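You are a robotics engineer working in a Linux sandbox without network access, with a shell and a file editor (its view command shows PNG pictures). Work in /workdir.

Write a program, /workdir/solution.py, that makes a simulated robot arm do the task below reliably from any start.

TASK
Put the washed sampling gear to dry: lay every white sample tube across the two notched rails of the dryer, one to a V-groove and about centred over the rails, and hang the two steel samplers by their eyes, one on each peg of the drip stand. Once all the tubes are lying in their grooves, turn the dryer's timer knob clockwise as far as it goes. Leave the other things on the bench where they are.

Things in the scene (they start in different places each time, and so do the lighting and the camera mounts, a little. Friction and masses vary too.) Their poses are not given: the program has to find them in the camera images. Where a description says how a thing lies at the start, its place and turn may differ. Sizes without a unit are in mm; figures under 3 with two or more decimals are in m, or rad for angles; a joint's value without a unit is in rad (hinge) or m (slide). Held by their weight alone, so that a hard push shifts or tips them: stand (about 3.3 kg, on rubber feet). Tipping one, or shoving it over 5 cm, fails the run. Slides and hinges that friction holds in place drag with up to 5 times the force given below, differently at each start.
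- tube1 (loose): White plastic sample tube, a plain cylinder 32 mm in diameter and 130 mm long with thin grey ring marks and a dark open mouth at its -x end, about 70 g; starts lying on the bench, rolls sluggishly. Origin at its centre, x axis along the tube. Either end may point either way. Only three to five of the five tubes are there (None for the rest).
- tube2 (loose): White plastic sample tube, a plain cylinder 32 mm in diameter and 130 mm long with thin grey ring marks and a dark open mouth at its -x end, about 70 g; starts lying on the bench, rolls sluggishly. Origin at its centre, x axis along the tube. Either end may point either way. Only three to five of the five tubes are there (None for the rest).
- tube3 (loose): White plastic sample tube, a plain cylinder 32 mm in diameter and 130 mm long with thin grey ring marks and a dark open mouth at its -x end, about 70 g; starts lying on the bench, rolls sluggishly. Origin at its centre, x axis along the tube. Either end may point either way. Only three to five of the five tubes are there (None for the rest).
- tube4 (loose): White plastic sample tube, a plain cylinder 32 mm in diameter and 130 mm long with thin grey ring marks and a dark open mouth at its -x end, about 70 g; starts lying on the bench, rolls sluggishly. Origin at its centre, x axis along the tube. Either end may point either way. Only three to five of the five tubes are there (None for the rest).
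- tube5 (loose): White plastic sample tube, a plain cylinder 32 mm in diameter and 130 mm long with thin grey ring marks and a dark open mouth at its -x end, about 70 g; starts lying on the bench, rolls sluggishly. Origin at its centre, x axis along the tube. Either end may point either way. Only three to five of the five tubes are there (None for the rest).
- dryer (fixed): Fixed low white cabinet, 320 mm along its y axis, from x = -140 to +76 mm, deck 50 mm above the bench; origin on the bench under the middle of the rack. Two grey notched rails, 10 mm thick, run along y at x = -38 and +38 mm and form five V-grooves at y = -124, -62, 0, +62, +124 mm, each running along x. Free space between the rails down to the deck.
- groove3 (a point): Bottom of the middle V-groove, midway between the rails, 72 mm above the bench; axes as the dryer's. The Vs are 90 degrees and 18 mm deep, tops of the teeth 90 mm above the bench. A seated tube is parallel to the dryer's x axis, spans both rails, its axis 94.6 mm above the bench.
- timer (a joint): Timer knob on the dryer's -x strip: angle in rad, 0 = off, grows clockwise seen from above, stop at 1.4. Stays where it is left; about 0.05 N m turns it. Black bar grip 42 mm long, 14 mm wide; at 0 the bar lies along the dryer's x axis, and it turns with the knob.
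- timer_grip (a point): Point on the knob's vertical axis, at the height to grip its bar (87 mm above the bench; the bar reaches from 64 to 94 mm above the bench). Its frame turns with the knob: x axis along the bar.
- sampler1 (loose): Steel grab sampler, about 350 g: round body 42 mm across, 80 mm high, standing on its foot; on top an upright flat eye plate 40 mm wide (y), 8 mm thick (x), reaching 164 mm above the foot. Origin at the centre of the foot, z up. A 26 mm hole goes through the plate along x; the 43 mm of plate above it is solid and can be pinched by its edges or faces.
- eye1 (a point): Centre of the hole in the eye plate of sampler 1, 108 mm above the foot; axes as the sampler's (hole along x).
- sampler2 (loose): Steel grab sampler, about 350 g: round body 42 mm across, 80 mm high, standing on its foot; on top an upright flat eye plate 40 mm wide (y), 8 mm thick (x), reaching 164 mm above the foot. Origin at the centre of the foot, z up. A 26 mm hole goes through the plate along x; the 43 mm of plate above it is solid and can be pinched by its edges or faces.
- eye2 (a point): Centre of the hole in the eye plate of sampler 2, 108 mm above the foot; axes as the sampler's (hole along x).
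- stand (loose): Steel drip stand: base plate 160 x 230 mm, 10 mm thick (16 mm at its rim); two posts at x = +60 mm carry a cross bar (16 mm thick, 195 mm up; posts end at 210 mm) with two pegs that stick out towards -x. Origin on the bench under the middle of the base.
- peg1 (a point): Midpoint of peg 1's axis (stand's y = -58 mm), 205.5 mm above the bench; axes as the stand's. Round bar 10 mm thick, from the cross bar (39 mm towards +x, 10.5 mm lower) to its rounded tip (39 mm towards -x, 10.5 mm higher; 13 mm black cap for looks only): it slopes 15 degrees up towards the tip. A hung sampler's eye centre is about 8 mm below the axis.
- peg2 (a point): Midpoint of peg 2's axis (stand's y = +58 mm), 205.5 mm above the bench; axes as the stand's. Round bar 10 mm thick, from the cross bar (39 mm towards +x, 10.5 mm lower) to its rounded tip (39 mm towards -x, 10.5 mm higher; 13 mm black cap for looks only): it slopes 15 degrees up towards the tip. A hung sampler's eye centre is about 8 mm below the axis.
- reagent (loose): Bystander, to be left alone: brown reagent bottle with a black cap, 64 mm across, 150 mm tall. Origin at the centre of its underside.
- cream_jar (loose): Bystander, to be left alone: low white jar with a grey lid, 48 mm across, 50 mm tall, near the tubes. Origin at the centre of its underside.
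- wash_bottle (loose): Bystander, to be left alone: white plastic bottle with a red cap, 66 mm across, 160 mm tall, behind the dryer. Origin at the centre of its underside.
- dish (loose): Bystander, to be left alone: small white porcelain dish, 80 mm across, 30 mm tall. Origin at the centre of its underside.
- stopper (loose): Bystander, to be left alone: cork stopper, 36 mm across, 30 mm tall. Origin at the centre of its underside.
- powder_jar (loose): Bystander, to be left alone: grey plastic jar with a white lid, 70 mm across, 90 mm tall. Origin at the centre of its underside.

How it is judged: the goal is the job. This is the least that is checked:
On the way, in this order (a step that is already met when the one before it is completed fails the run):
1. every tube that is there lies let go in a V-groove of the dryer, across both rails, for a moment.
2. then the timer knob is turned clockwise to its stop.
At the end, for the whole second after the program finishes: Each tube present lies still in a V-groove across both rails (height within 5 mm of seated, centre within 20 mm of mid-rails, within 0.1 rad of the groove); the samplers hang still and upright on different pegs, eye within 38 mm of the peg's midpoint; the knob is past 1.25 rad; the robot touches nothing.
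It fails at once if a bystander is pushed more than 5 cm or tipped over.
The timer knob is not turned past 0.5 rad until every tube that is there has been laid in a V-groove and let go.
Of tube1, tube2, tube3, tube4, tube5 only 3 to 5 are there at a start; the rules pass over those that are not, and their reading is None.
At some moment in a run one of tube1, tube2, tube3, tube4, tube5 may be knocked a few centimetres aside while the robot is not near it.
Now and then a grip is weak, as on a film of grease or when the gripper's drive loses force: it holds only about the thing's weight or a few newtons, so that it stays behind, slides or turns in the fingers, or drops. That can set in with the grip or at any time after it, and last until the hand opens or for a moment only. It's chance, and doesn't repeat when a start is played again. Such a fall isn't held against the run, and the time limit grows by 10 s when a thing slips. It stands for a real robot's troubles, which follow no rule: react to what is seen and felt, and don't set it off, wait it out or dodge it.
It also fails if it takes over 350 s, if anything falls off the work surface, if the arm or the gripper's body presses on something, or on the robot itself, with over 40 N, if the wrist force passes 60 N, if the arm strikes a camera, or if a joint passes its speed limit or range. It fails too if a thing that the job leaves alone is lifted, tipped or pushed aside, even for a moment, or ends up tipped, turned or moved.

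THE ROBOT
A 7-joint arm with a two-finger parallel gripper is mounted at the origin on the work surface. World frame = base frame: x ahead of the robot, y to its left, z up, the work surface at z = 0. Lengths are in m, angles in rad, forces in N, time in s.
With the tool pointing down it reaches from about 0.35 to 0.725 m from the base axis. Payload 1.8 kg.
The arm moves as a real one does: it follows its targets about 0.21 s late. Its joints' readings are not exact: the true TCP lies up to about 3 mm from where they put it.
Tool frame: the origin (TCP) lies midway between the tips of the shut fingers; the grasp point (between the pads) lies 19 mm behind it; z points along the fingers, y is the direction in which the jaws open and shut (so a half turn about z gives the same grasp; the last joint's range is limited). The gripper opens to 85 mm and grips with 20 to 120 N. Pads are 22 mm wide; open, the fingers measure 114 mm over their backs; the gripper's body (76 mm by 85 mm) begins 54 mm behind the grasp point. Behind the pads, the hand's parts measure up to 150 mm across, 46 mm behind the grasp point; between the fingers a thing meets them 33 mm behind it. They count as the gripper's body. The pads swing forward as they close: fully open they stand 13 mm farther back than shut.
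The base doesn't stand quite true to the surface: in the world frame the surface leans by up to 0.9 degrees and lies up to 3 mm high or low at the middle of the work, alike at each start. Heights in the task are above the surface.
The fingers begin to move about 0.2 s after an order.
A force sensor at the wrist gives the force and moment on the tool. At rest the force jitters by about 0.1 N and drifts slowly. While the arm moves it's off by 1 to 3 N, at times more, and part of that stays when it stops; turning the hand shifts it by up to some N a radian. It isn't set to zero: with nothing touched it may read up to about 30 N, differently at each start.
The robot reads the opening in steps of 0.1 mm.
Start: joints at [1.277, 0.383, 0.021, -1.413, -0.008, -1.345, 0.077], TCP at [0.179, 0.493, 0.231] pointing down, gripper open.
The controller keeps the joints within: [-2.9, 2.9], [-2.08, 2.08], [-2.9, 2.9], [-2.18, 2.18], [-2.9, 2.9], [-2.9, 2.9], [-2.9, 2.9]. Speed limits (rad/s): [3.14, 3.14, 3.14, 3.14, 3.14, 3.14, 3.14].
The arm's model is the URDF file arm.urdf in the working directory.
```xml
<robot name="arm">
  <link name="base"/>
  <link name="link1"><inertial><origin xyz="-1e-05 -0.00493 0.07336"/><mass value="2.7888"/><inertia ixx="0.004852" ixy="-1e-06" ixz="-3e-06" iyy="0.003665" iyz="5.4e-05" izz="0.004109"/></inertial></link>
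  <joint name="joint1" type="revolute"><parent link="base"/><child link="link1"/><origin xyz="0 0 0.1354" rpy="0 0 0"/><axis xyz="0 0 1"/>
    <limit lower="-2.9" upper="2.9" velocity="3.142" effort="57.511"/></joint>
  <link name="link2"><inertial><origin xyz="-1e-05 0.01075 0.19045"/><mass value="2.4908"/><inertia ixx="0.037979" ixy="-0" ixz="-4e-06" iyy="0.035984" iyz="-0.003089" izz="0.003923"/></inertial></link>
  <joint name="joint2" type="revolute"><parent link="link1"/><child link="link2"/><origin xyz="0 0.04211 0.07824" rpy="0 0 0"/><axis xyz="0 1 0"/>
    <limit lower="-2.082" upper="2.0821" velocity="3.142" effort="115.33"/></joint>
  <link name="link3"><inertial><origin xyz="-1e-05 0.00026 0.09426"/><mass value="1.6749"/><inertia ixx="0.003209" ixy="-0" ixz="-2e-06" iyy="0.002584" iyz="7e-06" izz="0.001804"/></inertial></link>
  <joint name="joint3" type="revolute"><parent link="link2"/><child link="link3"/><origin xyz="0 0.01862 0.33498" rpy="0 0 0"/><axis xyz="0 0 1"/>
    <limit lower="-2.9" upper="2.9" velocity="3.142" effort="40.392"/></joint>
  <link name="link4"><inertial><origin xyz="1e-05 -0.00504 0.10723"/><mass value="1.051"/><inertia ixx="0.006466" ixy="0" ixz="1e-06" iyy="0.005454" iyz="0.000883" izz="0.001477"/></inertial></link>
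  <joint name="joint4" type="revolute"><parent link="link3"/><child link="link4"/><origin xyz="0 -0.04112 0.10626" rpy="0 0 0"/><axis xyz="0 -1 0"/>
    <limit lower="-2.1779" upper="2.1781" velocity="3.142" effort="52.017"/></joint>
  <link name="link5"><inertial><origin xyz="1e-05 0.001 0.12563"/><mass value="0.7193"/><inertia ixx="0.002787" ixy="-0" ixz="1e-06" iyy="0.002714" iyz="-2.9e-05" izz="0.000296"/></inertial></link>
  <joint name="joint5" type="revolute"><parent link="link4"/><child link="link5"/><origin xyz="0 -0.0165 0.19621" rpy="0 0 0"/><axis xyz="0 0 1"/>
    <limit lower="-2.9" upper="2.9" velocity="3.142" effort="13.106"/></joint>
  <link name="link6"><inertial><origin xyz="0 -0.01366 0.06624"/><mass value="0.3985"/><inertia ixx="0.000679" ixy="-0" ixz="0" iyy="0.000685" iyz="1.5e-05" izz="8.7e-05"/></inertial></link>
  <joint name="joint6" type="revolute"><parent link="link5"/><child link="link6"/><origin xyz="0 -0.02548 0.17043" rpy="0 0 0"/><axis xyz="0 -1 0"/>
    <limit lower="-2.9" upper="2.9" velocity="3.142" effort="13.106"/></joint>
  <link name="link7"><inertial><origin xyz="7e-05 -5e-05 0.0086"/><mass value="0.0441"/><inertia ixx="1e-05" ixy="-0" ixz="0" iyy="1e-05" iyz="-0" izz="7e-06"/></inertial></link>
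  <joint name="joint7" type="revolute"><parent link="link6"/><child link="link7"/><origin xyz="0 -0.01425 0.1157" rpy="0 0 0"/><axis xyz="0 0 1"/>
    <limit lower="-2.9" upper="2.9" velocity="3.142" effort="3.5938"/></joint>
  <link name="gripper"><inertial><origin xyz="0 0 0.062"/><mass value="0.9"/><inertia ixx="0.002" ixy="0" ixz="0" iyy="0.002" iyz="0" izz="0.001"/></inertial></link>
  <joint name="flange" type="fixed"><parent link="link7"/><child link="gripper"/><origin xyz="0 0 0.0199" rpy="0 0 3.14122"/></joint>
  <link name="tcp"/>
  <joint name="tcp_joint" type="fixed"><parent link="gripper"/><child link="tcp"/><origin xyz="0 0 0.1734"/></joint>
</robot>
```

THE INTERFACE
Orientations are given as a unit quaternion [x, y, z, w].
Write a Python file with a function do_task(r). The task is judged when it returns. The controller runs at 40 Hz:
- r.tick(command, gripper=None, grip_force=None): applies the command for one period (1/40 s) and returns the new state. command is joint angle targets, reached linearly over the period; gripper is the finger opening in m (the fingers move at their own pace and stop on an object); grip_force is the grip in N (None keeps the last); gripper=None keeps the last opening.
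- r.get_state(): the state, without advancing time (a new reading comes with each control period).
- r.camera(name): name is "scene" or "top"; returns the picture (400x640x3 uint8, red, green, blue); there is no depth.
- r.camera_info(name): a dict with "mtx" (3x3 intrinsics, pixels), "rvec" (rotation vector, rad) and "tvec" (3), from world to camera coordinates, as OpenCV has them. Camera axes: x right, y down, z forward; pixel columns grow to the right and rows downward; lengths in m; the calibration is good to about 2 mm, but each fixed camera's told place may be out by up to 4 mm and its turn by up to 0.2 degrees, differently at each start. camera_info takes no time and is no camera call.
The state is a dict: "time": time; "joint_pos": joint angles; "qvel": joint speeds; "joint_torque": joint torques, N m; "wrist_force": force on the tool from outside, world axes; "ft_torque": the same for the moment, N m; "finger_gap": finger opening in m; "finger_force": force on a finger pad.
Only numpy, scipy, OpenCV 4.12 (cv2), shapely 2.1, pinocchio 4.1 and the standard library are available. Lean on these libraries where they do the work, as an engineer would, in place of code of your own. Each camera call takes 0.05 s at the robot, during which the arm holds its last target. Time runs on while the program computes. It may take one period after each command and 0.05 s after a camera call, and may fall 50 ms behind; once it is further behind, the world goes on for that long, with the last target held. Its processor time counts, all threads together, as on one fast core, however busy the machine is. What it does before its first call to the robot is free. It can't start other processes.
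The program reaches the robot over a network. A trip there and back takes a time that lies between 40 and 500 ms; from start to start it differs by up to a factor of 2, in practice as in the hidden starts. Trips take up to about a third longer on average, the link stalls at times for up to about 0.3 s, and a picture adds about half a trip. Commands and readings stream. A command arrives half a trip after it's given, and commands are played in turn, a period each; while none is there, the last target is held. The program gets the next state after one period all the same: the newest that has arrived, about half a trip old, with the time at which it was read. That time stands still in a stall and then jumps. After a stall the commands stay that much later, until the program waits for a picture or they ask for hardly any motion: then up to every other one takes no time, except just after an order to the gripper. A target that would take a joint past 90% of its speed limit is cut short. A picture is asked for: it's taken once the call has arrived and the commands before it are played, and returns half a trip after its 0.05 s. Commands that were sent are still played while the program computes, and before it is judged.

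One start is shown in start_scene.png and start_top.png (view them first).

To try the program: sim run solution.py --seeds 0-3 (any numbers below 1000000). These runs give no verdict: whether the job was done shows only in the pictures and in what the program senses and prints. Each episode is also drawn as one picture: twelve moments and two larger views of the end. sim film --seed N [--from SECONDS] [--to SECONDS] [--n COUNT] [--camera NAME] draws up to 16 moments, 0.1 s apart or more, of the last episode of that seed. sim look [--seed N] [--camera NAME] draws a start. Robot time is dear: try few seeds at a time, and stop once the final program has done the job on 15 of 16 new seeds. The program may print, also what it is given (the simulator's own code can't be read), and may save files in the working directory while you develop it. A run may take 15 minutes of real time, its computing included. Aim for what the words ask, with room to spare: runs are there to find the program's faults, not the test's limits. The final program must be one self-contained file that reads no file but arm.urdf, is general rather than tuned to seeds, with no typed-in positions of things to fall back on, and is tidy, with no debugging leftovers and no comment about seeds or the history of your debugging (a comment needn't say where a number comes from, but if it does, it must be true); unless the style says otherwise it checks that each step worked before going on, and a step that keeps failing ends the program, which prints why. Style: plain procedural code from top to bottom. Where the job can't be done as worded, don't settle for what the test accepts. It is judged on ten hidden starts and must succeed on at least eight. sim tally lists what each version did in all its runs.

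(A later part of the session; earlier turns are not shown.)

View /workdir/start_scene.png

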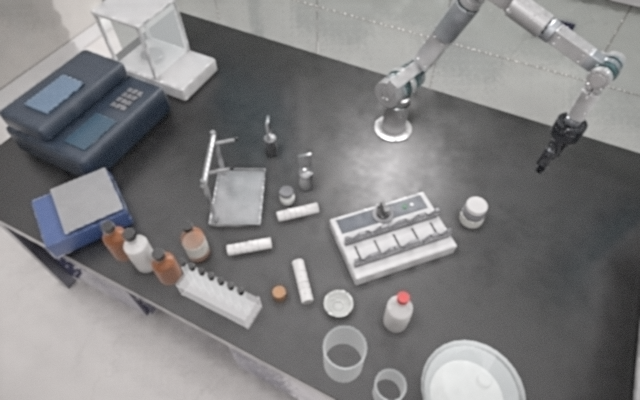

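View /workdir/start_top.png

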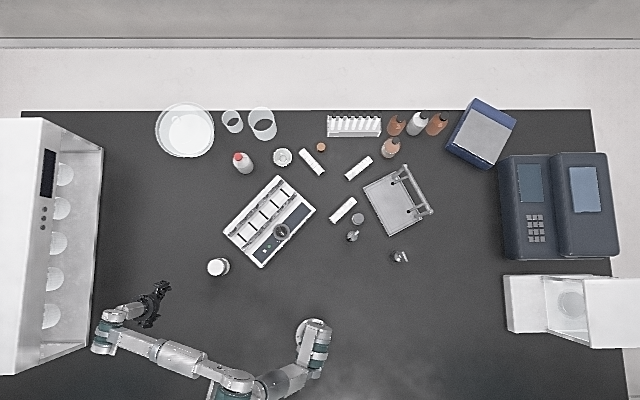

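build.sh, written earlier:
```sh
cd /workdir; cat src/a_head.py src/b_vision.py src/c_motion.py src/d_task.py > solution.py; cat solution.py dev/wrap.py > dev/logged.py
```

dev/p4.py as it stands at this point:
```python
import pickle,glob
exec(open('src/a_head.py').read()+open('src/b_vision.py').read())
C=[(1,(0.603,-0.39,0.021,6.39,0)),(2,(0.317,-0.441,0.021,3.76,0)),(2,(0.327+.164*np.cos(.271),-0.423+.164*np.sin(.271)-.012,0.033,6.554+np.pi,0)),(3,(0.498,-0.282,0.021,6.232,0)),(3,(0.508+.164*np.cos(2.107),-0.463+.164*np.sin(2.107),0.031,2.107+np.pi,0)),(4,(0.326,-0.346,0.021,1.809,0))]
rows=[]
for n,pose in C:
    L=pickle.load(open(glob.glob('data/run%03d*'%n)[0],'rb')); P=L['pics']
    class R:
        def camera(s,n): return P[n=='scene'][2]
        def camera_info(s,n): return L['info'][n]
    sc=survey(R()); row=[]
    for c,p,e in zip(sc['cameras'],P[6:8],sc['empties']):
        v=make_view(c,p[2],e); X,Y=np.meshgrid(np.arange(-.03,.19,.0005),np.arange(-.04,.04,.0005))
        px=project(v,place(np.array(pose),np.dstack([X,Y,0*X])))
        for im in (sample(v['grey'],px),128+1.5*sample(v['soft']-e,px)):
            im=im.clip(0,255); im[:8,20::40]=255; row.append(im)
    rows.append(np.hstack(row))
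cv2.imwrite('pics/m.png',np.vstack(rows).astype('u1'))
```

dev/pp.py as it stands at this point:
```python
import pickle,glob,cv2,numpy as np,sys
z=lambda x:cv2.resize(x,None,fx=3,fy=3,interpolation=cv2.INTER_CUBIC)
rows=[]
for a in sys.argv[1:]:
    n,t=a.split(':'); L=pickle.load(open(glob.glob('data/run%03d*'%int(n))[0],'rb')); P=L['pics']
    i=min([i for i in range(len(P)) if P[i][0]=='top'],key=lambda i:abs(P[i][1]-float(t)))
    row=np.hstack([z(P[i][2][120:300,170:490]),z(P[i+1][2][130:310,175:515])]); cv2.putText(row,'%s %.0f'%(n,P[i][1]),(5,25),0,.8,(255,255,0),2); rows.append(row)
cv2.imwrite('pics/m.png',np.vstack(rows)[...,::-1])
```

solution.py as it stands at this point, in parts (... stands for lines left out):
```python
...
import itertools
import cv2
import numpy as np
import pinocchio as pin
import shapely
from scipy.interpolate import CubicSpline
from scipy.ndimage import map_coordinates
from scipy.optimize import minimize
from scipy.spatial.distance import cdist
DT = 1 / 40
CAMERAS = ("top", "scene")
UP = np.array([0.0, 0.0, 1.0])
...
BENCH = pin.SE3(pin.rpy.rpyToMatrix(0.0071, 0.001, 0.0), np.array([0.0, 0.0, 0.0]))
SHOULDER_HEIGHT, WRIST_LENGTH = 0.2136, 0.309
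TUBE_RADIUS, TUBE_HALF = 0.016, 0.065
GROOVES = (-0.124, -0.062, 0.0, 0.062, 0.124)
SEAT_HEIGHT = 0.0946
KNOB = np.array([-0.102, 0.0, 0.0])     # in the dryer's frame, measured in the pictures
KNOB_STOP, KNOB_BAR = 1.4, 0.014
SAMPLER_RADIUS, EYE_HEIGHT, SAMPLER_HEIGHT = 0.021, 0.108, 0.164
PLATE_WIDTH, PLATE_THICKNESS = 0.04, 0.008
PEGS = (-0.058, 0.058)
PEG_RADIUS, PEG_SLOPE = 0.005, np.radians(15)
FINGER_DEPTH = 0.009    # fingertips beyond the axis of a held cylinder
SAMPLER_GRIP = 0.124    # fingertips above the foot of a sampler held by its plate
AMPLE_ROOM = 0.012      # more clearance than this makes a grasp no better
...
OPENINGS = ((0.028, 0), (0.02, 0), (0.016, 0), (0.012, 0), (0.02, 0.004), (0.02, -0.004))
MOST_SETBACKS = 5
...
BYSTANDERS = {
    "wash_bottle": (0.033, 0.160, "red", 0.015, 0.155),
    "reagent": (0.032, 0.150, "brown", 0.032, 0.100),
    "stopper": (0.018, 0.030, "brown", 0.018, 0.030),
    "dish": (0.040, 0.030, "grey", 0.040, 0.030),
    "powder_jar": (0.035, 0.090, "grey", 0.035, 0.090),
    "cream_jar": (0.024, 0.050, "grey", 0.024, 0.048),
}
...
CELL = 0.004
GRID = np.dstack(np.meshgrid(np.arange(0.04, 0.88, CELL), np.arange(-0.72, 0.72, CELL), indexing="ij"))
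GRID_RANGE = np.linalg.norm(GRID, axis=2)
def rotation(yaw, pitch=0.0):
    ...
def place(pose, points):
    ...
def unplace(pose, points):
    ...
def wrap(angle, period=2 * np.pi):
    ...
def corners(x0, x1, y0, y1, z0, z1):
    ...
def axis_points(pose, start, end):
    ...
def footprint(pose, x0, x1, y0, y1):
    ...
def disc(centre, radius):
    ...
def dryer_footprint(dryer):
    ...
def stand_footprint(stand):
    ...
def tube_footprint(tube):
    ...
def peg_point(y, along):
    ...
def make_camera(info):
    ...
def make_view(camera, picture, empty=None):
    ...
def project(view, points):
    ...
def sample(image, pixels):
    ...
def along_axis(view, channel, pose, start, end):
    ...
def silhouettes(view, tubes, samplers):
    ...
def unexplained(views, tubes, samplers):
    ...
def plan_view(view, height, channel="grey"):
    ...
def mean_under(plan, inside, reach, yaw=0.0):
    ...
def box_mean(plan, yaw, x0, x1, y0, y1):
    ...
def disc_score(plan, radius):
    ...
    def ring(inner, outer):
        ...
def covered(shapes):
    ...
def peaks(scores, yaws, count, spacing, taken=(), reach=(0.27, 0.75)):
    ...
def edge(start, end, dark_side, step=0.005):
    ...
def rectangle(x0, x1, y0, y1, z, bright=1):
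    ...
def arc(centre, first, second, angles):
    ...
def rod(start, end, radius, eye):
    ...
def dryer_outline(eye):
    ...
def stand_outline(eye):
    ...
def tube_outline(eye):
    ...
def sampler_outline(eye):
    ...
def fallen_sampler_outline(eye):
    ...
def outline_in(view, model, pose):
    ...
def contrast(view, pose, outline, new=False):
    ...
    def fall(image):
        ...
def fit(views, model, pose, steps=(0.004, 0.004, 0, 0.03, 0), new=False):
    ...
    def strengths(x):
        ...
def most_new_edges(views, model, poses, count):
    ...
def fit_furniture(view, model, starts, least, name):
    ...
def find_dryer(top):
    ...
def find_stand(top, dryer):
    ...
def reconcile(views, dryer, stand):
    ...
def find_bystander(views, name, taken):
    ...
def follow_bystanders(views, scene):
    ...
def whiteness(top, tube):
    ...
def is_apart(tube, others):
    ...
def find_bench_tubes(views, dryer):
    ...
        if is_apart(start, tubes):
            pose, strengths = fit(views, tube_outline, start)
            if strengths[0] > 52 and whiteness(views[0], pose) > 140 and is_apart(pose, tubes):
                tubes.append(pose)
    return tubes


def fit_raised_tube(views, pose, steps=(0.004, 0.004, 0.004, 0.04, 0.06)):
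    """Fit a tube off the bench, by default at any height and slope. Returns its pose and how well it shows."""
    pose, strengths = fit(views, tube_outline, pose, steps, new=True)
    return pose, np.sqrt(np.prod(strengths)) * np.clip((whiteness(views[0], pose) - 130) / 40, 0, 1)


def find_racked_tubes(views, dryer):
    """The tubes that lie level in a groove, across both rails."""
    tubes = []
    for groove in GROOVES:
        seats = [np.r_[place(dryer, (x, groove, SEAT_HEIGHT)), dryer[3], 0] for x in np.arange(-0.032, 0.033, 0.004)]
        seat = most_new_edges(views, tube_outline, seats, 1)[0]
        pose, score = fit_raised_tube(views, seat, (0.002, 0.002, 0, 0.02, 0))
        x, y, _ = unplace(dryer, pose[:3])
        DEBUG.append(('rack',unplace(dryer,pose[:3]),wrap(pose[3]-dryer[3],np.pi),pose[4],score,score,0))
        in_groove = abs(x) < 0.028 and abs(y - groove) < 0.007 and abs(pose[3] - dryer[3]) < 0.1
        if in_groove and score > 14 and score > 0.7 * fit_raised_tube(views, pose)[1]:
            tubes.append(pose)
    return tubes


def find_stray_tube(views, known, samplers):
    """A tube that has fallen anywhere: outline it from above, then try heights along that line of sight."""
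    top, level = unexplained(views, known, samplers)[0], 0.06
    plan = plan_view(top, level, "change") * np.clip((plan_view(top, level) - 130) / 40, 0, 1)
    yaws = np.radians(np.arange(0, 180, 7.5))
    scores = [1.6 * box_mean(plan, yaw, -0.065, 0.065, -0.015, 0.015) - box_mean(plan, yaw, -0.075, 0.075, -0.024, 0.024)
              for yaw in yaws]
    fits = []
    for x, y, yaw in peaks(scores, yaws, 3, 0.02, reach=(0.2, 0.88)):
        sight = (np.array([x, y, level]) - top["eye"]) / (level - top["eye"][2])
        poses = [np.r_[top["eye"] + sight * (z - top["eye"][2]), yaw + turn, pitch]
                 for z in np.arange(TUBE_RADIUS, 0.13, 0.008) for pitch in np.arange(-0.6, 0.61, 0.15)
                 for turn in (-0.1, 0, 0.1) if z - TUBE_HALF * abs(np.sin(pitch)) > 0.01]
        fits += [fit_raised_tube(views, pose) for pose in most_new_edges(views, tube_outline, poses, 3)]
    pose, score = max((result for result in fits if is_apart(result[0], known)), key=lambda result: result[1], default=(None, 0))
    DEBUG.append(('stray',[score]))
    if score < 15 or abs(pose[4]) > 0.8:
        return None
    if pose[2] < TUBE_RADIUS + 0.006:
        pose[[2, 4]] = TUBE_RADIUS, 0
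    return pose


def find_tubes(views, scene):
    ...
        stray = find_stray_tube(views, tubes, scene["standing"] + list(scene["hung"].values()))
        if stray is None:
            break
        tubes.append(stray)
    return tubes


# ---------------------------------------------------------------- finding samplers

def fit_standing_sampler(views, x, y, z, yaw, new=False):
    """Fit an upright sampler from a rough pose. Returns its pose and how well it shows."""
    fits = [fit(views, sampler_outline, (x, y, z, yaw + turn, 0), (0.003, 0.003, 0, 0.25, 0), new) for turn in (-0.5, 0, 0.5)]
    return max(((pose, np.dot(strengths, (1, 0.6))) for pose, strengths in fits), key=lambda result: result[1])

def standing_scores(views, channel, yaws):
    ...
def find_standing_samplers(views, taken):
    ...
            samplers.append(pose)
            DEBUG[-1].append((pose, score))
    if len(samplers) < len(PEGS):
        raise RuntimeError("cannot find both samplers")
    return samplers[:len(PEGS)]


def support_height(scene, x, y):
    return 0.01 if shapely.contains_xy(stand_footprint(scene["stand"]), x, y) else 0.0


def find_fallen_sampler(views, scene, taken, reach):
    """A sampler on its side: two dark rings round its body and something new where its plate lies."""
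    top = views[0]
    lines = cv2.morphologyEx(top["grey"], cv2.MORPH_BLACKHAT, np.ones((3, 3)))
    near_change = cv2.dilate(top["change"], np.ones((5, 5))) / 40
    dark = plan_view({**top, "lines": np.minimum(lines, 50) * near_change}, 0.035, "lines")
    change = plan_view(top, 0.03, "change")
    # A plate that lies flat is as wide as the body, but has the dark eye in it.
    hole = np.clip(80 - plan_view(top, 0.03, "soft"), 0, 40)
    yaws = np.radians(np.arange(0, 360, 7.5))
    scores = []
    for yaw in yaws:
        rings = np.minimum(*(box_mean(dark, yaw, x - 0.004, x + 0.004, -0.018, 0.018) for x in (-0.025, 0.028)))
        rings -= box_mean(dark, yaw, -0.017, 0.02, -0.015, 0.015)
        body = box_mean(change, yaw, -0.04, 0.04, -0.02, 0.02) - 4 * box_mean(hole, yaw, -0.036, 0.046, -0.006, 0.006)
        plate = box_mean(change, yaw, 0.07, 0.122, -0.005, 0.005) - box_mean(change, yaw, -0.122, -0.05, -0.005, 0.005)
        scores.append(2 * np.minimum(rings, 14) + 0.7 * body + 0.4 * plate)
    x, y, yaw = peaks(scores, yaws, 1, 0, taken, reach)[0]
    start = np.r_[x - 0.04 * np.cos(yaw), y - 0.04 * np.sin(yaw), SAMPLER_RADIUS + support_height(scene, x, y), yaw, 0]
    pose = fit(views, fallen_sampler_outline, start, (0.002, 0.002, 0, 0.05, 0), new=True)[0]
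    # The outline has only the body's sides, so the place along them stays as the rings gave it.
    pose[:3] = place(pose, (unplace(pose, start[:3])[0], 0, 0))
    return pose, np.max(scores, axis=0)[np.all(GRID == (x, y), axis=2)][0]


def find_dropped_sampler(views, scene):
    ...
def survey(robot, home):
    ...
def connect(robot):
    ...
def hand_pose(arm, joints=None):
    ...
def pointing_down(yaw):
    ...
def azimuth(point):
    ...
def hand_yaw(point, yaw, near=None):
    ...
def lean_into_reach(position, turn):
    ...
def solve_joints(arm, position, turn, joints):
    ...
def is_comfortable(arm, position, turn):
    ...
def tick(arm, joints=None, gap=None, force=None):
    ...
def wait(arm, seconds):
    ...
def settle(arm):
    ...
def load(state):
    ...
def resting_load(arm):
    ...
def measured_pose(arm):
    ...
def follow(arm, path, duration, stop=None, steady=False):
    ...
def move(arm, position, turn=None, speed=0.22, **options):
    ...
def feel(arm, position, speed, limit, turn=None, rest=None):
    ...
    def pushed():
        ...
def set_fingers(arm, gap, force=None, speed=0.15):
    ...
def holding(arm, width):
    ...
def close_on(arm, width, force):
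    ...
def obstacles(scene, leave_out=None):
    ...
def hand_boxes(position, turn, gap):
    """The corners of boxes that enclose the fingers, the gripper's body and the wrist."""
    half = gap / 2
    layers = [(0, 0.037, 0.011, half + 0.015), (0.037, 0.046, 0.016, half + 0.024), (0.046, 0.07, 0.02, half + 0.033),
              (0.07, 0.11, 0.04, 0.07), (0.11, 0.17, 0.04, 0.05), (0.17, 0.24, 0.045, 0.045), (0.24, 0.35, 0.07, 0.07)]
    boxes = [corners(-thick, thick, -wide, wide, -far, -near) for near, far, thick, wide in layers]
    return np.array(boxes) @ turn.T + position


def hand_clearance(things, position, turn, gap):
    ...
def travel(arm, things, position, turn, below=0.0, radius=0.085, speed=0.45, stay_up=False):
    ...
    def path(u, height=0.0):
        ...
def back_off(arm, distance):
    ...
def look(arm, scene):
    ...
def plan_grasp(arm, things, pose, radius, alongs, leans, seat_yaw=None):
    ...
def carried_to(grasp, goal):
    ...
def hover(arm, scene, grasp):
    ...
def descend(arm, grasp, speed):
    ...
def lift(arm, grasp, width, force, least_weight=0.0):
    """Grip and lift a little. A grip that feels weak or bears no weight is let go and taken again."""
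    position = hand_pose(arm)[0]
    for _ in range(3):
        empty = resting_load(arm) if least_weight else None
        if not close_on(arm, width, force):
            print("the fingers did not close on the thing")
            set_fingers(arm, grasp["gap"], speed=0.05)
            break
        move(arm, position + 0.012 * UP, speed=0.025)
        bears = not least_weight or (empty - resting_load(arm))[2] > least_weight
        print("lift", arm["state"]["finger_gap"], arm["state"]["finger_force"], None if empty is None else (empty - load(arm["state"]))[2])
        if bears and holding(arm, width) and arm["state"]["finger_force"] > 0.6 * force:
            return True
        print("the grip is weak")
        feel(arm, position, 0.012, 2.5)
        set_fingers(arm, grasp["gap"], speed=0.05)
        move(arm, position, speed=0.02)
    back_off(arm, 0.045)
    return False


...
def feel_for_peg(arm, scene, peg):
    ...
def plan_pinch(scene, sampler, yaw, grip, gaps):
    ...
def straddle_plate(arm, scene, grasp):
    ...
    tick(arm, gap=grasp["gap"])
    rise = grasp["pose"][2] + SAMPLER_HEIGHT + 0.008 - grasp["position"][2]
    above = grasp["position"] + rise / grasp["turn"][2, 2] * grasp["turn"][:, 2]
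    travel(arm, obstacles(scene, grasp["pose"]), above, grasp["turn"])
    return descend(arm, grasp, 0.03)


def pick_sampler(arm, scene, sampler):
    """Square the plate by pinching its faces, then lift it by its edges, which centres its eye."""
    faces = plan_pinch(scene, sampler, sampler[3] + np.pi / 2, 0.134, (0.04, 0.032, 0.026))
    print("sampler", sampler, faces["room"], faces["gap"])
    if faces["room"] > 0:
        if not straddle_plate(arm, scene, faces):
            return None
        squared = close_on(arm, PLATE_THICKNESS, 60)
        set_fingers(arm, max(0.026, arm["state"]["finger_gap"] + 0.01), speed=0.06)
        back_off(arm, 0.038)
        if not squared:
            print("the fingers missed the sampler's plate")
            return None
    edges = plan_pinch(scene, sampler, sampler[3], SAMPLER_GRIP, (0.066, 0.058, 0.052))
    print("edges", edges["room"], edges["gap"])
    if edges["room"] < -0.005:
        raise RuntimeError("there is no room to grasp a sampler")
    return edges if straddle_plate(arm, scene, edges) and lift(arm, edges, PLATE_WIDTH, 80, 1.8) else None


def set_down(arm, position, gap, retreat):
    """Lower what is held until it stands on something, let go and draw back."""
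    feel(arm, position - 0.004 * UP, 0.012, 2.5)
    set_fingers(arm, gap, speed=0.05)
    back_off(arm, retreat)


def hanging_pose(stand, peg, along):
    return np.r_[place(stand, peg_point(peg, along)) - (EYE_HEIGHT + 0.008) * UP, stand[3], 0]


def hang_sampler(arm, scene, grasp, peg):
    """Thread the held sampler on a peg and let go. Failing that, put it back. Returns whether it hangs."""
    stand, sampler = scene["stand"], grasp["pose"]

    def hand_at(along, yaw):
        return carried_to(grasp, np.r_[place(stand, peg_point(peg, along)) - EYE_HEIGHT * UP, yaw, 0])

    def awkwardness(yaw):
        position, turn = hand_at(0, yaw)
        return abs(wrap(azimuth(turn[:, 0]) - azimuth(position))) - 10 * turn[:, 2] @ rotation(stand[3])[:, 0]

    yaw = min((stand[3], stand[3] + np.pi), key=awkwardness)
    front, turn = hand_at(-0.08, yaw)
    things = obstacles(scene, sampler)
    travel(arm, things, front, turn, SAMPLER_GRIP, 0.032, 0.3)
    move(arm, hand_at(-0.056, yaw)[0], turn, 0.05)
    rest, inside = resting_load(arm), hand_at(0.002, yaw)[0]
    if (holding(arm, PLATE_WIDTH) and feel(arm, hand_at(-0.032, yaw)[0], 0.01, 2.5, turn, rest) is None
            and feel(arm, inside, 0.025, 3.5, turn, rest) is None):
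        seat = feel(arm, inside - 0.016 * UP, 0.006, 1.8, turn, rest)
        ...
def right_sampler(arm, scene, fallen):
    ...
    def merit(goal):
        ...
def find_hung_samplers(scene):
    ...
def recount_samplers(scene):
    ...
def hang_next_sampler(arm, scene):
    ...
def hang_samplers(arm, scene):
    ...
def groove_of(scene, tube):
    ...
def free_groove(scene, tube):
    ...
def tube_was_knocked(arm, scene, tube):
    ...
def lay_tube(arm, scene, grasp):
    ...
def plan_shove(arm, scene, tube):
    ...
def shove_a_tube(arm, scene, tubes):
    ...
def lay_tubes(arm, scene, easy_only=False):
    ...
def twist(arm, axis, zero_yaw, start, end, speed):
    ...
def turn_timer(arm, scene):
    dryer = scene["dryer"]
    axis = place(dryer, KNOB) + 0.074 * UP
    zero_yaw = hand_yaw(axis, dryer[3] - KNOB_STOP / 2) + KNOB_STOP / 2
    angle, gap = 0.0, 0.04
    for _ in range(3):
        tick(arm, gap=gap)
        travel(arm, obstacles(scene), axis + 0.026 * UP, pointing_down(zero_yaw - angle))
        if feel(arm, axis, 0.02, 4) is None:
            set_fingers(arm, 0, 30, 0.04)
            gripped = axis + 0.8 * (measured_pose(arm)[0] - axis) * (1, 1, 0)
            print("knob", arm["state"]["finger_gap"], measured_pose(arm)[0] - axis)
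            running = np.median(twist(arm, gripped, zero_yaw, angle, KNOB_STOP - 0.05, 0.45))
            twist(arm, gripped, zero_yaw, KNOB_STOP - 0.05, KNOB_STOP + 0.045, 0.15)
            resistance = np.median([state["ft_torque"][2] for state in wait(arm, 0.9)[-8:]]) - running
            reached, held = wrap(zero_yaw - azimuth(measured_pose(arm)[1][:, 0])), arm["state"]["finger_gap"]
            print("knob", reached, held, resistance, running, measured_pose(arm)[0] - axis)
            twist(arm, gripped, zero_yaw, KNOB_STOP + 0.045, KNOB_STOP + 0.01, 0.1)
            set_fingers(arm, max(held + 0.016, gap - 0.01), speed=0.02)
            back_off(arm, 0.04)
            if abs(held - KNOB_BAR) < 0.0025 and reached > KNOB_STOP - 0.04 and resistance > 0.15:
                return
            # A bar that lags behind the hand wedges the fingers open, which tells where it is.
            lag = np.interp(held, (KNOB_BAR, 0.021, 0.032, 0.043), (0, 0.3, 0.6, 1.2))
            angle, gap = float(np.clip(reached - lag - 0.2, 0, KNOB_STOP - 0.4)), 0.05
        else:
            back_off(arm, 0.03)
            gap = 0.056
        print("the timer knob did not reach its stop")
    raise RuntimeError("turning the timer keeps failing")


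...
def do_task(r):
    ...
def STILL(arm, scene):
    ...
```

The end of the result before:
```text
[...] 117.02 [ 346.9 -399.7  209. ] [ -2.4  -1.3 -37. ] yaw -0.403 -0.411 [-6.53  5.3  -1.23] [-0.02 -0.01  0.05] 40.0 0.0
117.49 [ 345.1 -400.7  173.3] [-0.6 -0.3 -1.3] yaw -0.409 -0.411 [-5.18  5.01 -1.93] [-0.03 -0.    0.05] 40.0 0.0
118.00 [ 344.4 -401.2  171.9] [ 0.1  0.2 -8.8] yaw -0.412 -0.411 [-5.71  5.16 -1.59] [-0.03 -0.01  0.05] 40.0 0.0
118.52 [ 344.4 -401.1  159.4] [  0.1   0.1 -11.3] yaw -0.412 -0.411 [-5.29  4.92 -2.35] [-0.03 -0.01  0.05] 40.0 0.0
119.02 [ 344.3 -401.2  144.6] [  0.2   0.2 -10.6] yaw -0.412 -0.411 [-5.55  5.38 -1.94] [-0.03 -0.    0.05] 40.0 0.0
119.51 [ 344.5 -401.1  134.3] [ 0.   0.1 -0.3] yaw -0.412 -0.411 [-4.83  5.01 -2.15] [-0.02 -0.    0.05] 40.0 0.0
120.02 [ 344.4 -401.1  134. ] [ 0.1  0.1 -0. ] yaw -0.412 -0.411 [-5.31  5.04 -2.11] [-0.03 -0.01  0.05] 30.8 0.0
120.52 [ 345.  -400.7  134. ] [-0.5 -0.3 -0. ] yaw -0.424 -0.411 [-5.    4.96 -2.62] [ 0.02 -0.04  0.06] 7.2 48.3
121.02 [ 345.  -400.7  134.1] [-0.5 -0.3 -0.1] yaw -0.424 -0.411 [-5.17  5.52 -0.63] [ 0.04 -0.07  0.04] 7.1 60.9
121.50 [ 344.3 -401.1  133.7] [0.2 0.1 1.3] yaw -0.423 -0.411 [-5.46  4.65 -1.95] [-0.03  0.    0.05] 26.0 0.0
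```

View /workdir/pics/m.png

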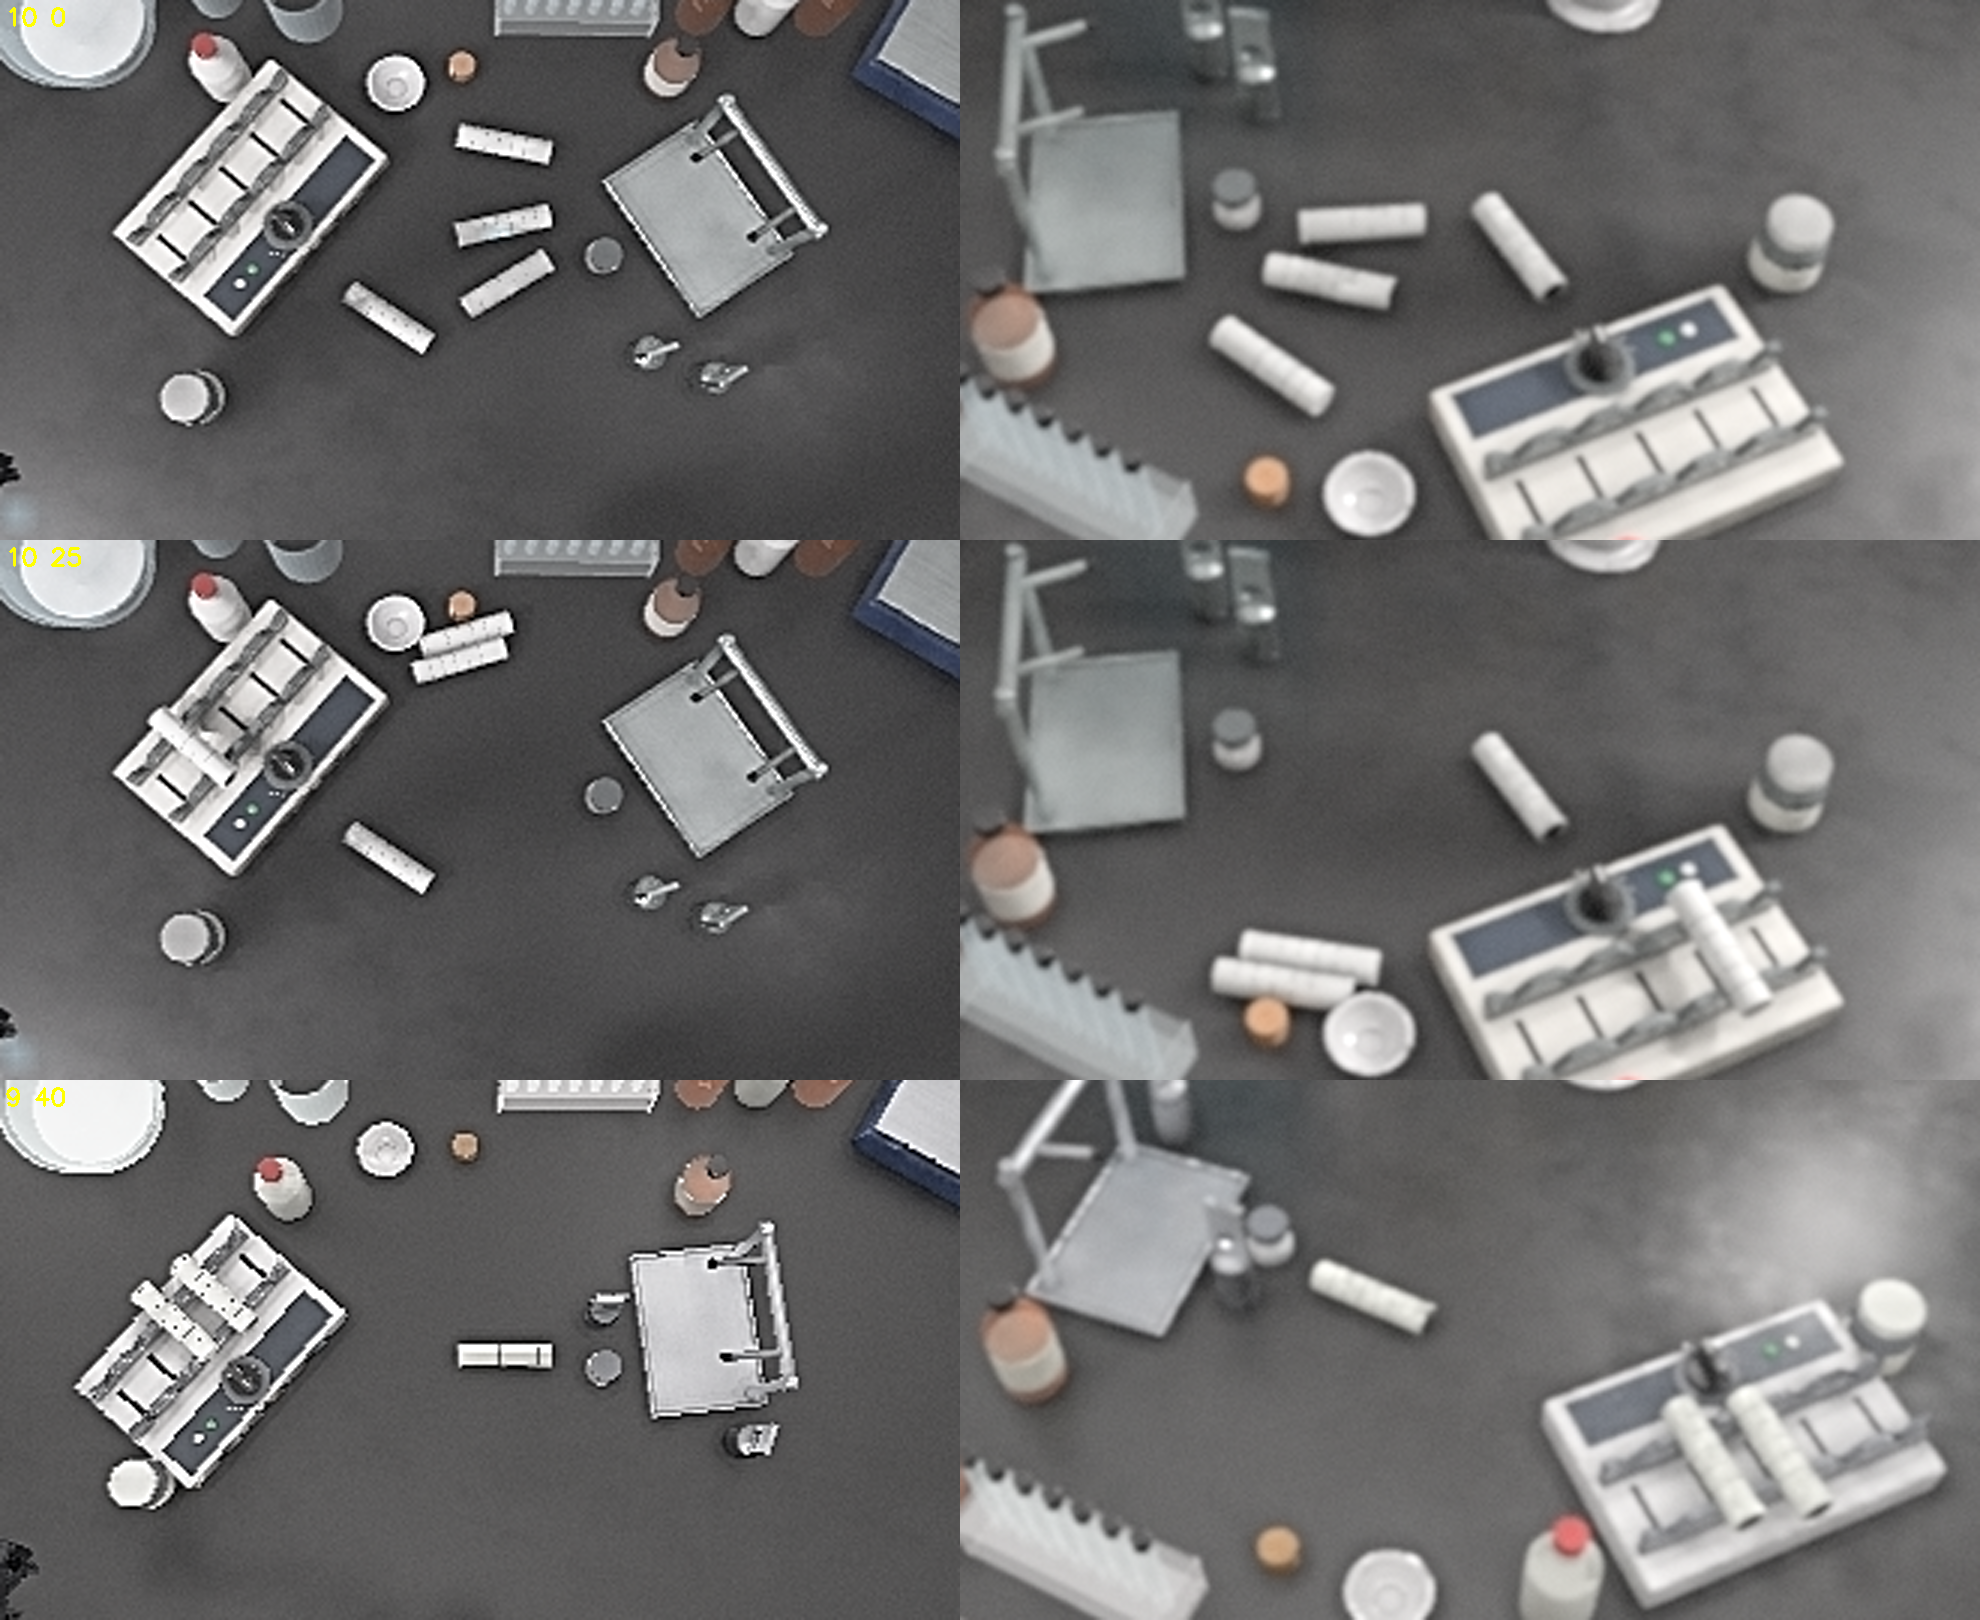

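```bash
cd /workdir; python3 - <<'E'
s=open('src/b_vision.py').read()
i=s.index("def find_stray_tube"); j=s.index("# ---------------------------------------------------------------- finding samplers")
s=s[:i]+'''def is_supported(scene, tube):
    """Whether a tube could rest in this pose: on the dryer, or with its lower end on the bench or the stand."""
    low = tube[2] - TUBE_HALF * abs(np.sin(tube[4])) - TUBE_RADIUS
    if dryer_footprint(scene["dryer"]).contains(shapely.Point(tube[:2])):
        return tube[2] > 0.058 and low > 0.035 and abs(tube[4]) < 0.8
    return -0.008 < low < support_height(scene, *tube[:2]) + 0.01 and abs(tube[4]) < 1.0


def find_stray_tube(views, scene, known):
    """A tube that has ended up anywhere: outline it from above, then try heights along that line of sight."""
    top, level = unexplained(views, known, scene["standing"] + list(scene["hung"].values()))[0], 0.06
    plan = plan_view(top, level, "change") * np.clip((plan_view(top, level) - 130) / 40, 0, 1)
    yaws = np.radians(np.arange(0, 180, 7.5))
    scores = [1.6 * box_mean(plan, yaw, -0.065, 0.065, -0.015, 0.015) - box_mean(plan, yaw, -0.075, 0.075, -0.024, 0.024)
              for yaw in yaws]
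    fits = []
    for x, y, yaw in peaks(scores, yaws, 3, 0.02, reach=(0.2, 0.88)):
        sight = (np.array([x, y, level]) - top["eye"]) / (level - top["eye"][2])
        poses = [np.r_[top["eye"] + sight * (z - top["eye"][2]), yaw + turn, pitch] for z in np.arange(TUBE_RADIUS, 0.13, 0.008)
                 for pitch in np.linspace(-0.6, 0.6, 9) for turn in (-0.1, 0, 0.1)]
        supported = [pose for pose in poses if is_supported(scene, pose)]
        if supported:
            fits += [fit_raised_tube(views, pose) for pose in most_new_edges(views, tube_outline, supported, 3)]
        # Lying flat on the bench is by far the likeliest, so it is favoured.
        pose, score = fit_raised_tube(views, np.r_[poses[0][:3], yaw, 0], (0.004, 0.004, 0, 0.04, 0))
        fits.append((pose, 1.4 * score))
    DEBUG.append(('stray',[(p.round(3).tolist(),round(s)) for p,s in sorted(fits,key=lambda r:-r[1])][:3]))
    fits = [(pose, score) for pose, score in fits if score > 15 and is_supported(scene, pose) and is_apart(pose, known)]
    return max(fits, key=lambda result: result[1])[0] if fits else None


def find_tubes(views, scene):
    tubes = find_bench_tubes(views, scene["dryer"]) + find_racked_tubes(views, scene["dryer"])
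    while len(tubes) < scene["tube_count"] and (stray := find_stray_tube(views, scene, tubes)) is not None:
        tubes.append(stray)
    return tubes


'''+s[j:]
i=s.index("def support_height"); j=s.index("def find_fallen_sampler")
f=s[i:j]; s=s[:i]+s[j:]; s=s.replace("def is_supported",f+"def is_supported").replace("fit_raised_tube","fit_moved_tube").replace("Fit a tube off the bench, by default","Fit a tube that has been moved, by default")
open('src/b_vision.py','w').write(s)

s=open('src/c_motion.py').read()
s=s.replace('''    layers = [(0, 0.037, 0.011, half + 0.015), (0.037, 0.046, 0.016, half + 0.024), (0.046, 0.07, 0.02, half + 0.033),
              (0.07, 0.11, 0.04, 0.07), (0.11, 0.17, 0.04, 0.05), (0.17, 0.24, 0.045, 0.045), (0.24, 0.35, 0.07, 0.07)]''','''    # Each box: from and to behind the fingertips, half thickness, half width along the jaws.
    layers = [(0, 0.037, 0.011, half + 0.015), (0.037, 0.046, 0.016, half + 0.024), (0.046, 0.07, 0.02, half + 0.033),
              (0.07, 0.11, 0.02, 0.07), (0.07, 0.12, 0.039, 0.044), (0.12, 0.17, 0.039, 0.044),
              (0.17, 0.24, 0.045, 0.045), (0.24, 0.35, 0.07, 0.07)]''')
open('src/c_motion.py','w').write(s)

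s=open('src/d_task.py').read()
i=s.index("def pick_sampler("); j=s.index("def set_down")
s=s[:i]+'''def pick_sampler(arm, scene, sampler):
    """Square the plate by pinching its faces, then lift it by its edges, which centres its eye."""
    def plan_edges(spin):
        return plan_pinch(scene, sampler, sampler[3] + spin, SAMPLER_GRIP, (0.066, 0.058, 0.052))

    faces = plan_pinch(scene, sampler, sampler[3] + np.pi / 2, 0.134, (0.04, 0.032, 0.026))
    print("sampler", sampler, faces["room"], faces["gap"])
    if faces["room"] > 0:
        if not straddle_plate(arm, scene, faces):
            return None
        squared = close_on(arm, PLATE_THICKNESS, 60)
        if squared:
            # Where its edges are hard to get at, the sampler is turned on its foot.
            things = obstacles(scene, sampler)
            spins = [0] + [spin for spin in (0.4, -0.4, 0.8, -0.8, 1.2, -1.2)
                           if hand_clearance(things, faces["position"], rotation(spin) @ faces["turn"], 0.026) > 0.002]
            spin = max(spins, key=lambda spin: plan_edges(spin)["merit"] - 0.002 * abs(spin))
            print("spin", spin)
            if spin:
                move(arm, faces["position"], rotation(spin) @ faces["turn"])
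                settle(arm)
                sampler[3] += spin
        set_fingers(arm, max(0.026, arm["state"]["finger_gap"] + 0.01), speed=0.06)
        back_off(arm, 0.038)
        if not squared:
            print("the fingers missed the sampler's plate")
            return None
    edges = plan_edges(0)
    print("edges", edges["room"], edges["gap"])
    if edges["room"] < -0.008:
        raise RuntimeError("there is no room to grasp a sampler")
    return edges if straddle_plate(arm, scene, edges) and lift(arm, edges, PLATE_WIDTH, 80, 1.8) else None


'''+s[j:]
s=s.replace('''        return carried_to(grasp, np.r_[place(stand, peg_point(peg, along)) - EYE_HEIGHT * UP, yaw, 0])''','''        # The eye is held a little high, as a sampler can only slide down in the fingers.
        return carried_to(grasp, np.r_[place(stand, peg_point(peg, along)) + (0.002 - EYE_HEIGHT) * UP, yaw, 0])''').replace("inside - 0.016 * UP","inside - 0.018 * UP")
s=s.replace('''    for _ in range(3):
        tick(arm, gap=gap)''','''    for end in KNOB_STOP + np.array([0.045, 0.07, 0.1]):
        tick(arm, gap=gap)''').replace("KNOB_STOP - 0.05, KNOB_STOP + 0.045, 0.15)","KNOB_STOP - 0.05, end, 0.15)").replace("zero_yaw, KNOB_STOP + 0.045, KNOB_STOP + 0.01, 0.1)","zero_yaw, end, end - 0.035, 0.1)")
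open('src/d_task.py','w').write(s)
E
sh dev/build.sh
cat > dev/p6.py <<'E'
import pickle,glob,sys
exec(open('solution.py').read())
np.set_printoptions(precision=3,suppress=True,linewidth=170,legacy='1.25')
alongs = sorted([-0.057, *np.arange(-0.048, 0.049, 0.008), 0.057], key=abs)
for a in sys.argv[1:]:
    n,k=map(int,a.split(':'))
    L=pickle.load(open(glob.glob('data/run%03d*'%n)[0],'rb')); P=L['pics']
    pairs=[(P[i][2],P[i+1][2]) for i in range(len(P)-1) if P[i][0]=='top']
    class R:
        def camera(s,n): return pairs[0][(n=='scene')]
        def camera_info(s,n): return L['info'][n]
        def get_state(s): return L['ticks'][0][3]
    arm=connect(R()); sc=survey(R(),arm['home']); print('run',n); DEBUG.clear()
    sc['views']=[make_view(c,p,e) for c,p,e in zip(sc['cameras'],pairs[k],sc['empties'])]
    sc['tubes']=find_tubes(sc['views'],sc); follow_bystanders(sc['views'],sc); print([d for d in DEBUG if d[0]=='stray'])
    for t in sc['tubes']:
        g=plan_grasp(arm,obstacles(sc,t),t,.016,alongs,(0,.35,-.35),sc['dryer'][3]); sh=g['room']<.002 and plan_shove(arm,sc,t); print(t,groove_of(sc,t),{k:g.get(k) for k in ('room','along','lean','gap')},sh and sh[:2])
    for s in sc['standing']: print('sam',[round(plan_pinch(sc,s,s[3]+d,SAMPLER_GRIP,(.066,.058,.052))['room'],4) for d in (0,.4,-.4,.8,-.8)])
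E
export OMP_NUM_THREADS=1; python3 dev/p6.py 10:1 9:2 > /tmp/a & python3 dev/p6.py 3:6 4:6 > /tmp/b & python3 dev/p6.py 2:6 7:2; wait; cat /tmp/a /tmp/b
python3 - <<'E'
import pickle,glob
exec(open('/workdir/solution.py').read())
L=pickle.load(open(glob.glob('/workdir/data/run011*')[0],'rb')); P=L['pics']
for sl in (P[-10:-6],P[-4:]):
    print([(n,round(t,1)) for n,t,p in sl])
    S=[cv2.GaussianBlur(p.astype('f4').mean(2),(0,0),.7) for n,t,p in sl]; cv2.imwrite('/workdir/pics/m%d.png'%(sl[0][1]>170),cv2.resize(np.hstack([S[0],np.std(S,0)*60])[:,:].clip(0,255).astype('u1'),None,fx=1.5,fy=1.5))
E
```

View /workdir/pics/m1.png

```text
run 2
[]
[0.698 0.102 0.016 1.137 0.   ] None {'room': 0.012, 'along': -0.032, 'lean': 0, 'gap': 0.06} False
[0.438 0.01  0.016 0.114 0.   ] None {'room': 0.012, 'along': 0.0, 'lean': 0, 'gap': 0.06} False
[ 0.562 -0.244  0.016  2.021  0.   ] None {'room': 0.012, 'along': -0.04, 'lean': 0, 'gap': 0.06} False
[0.425 0.353 0.095 0.887 0.   ] 0.124 {'room': 0.011426519400948914, 'along': 0.0, 'lean': 0, 'gap': 0.06} False
sam [0.0023, 0.006, 0.0034, 0.006, 0.006]
sam [0.0021, 0.0035, 0.006, 0.006, 0.006]
run 7
[]
[ 0.701 -0.034  0.016  1.667  0.   ] None {'room': 0.004002666834180559, 'along': -0.057, 'lean': 0, 'gap': 0.044} False
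[0.622 0.049 0.016 2.367 0.   ] None {'room': 0.010976586159061288, 'along': 0.057, 'lean': 0, 'gap': 0.06} False
[0.614 0.003 0.016 2.438 0.   ] None {'room': -7.282733709302316e-07, 'along': -0.048, 'lean': 0, 'gap': 0.044} None
[0.437 0.326 0.095 0.846 0.   ] 0.062 {'room': 0.012, 'along': 0.0, 'lean': 0, 'gap': 0.06} False
sam [0.006, 0.006, 0.006, 0.006, 0.006]
sam [0.006, 0.006, 0.006, 0.006, 0.006]
run 10
[('stray', [([0.731, -0.029, 0.016, 1.883, 0.0], 61), ([0.731, -0.029, 0.016, 1.883, 0.0], 61), ([0.731, -0.029, 0.016, 1.882, 0.0], 61)])]
[0.416 0.075 0.016 0.995 0.   ] None {'room': 0.012, 'along': 0.0, 'lean': 0, 'gap': 0.06} False
[ 0.694 -0.018  0.016  1.863  0.   ] None {'room': -0.0025383503011275153, 'along': 0.048, 'lean': 0, 'gap': 0.052000000000000005} (array([0.668, 0.067, 0.01 ]), array([0.686, 0.008, 0.01 ]))
[0.553 0.328 0.095 0.872 0.   ] 0.062 {'room': 0.012, 'along': 0.0, 'lean': 0, 'gap': 0.06} False
[ 0.731 -0.029  0.016  1.883  0.   ] None {'room': 0.006082568113912925, 'along': -0.057, 'lean': 0, 'gap': 0.06} False
sam [0.006, 0.006, 0.006, 0.006, 0.006]
sam [0.006, 0.006, 0.006, 0.006, 0.006]
run 9
[]
[ 0.464 -0.079  0.016  1.563  0.   ] None {'room': 0.012, 'along': 0.0, 'lean': 0, 'gap': 0.06} False
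[0.538 0.313 0.095 0.864 0.   ] -0.062 {'room': 0.008382844645241605, 'along': 0.0, 'lean': 0, 'gap': 0.052000000000000005} False
[0.501 0.364 0.095 0.862 0.   ] None {'room': 0.00780797068170579, 'along': 0.0, 'lean': 0, 'gap': 0.048} False
sam [0.006, 0.006, 0.006, 0.006, 0.006]
sam [-0.0, 0.0028, 0.0037, 0.006, 0.006]
run 3
[('stray', [([0.416, 0.346, 0.092, 0.696, 0.381], 28), ([0.416, 0.346, 0.092, 0.686, 0.395], 28), ([0.416, 0.345, 0.094, 0.663, 0.489], 28)])]
[ 0.501 -0.15   0.016  0.634  0.   ] None {'room': 0.011931982822266483, 'along': 0.0, 'lean': 0, 'gap': 0.06} False
[ 0.555 -0.198  0.016  0.558  0.   ] None {'room': 0.011999999999999997, 'along': 0.0, 'lean': 0, 'gap': 0.06} False
[0.747 0.169 0.016 0.254 0.   ] None {'room': 0.003987727476713425, 'along': 0.024000000000000007, 'lean': 0, 'gap': 0.044} False
[0.555 0.304 0.095 0.718 0.   ] None {'room': 0.012, 'along': -0.008, 'lean': 0, 'gap': 0.06} False
[0.416 0.346 0.092 0.696 0.381] None {'room': 0.008, 'along': -0.008, 'lean': 0.35, 'gap': 0.048} False
sam [0.006, 0.006, 0.006, 0.006, 0.006]
sam [0.006, 0.006, 0.006, 0.006, 0.006]
run 4
[('stray', [([0.515, 0.118, 0.082, 1.407, 0.406], 34), ([0.514, 0.117, 0.08, 1.425, 0.394], 33), ([0.514, 0.116, 0.081, 1.423, 0.372], 33)])]
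[0.335 0.427 0.016 2.459 0.   ] None {'room': 0.011162050665183141, 'along': -0.04, 'lean': 0, 'gap': 0.06} False
[0.689 0.046 0.016 2.005 0.   ] None {'room': 0.012, 'along': -0.057, 'lean': 0, 'gap': 0.06} False
[0.515 0.118 0.082 1.407 0.406] None {'room': 0.012, 'along': 0.0, 'lean': 0, 'gap': 0.06} False
sam [0.006, 0.006, 0.006, 0.006, 0.006]
sam [0.006, 0.006, 0.006, 0.006, 0.006]
[('scene', 156.5), ('scene', 156.8), ('scene', 157.0), ('scene', 157.3)]
[('scene', 174.2), ('scene', 174.4), ('scene', 174.7), ('scene', 175.0)]
```

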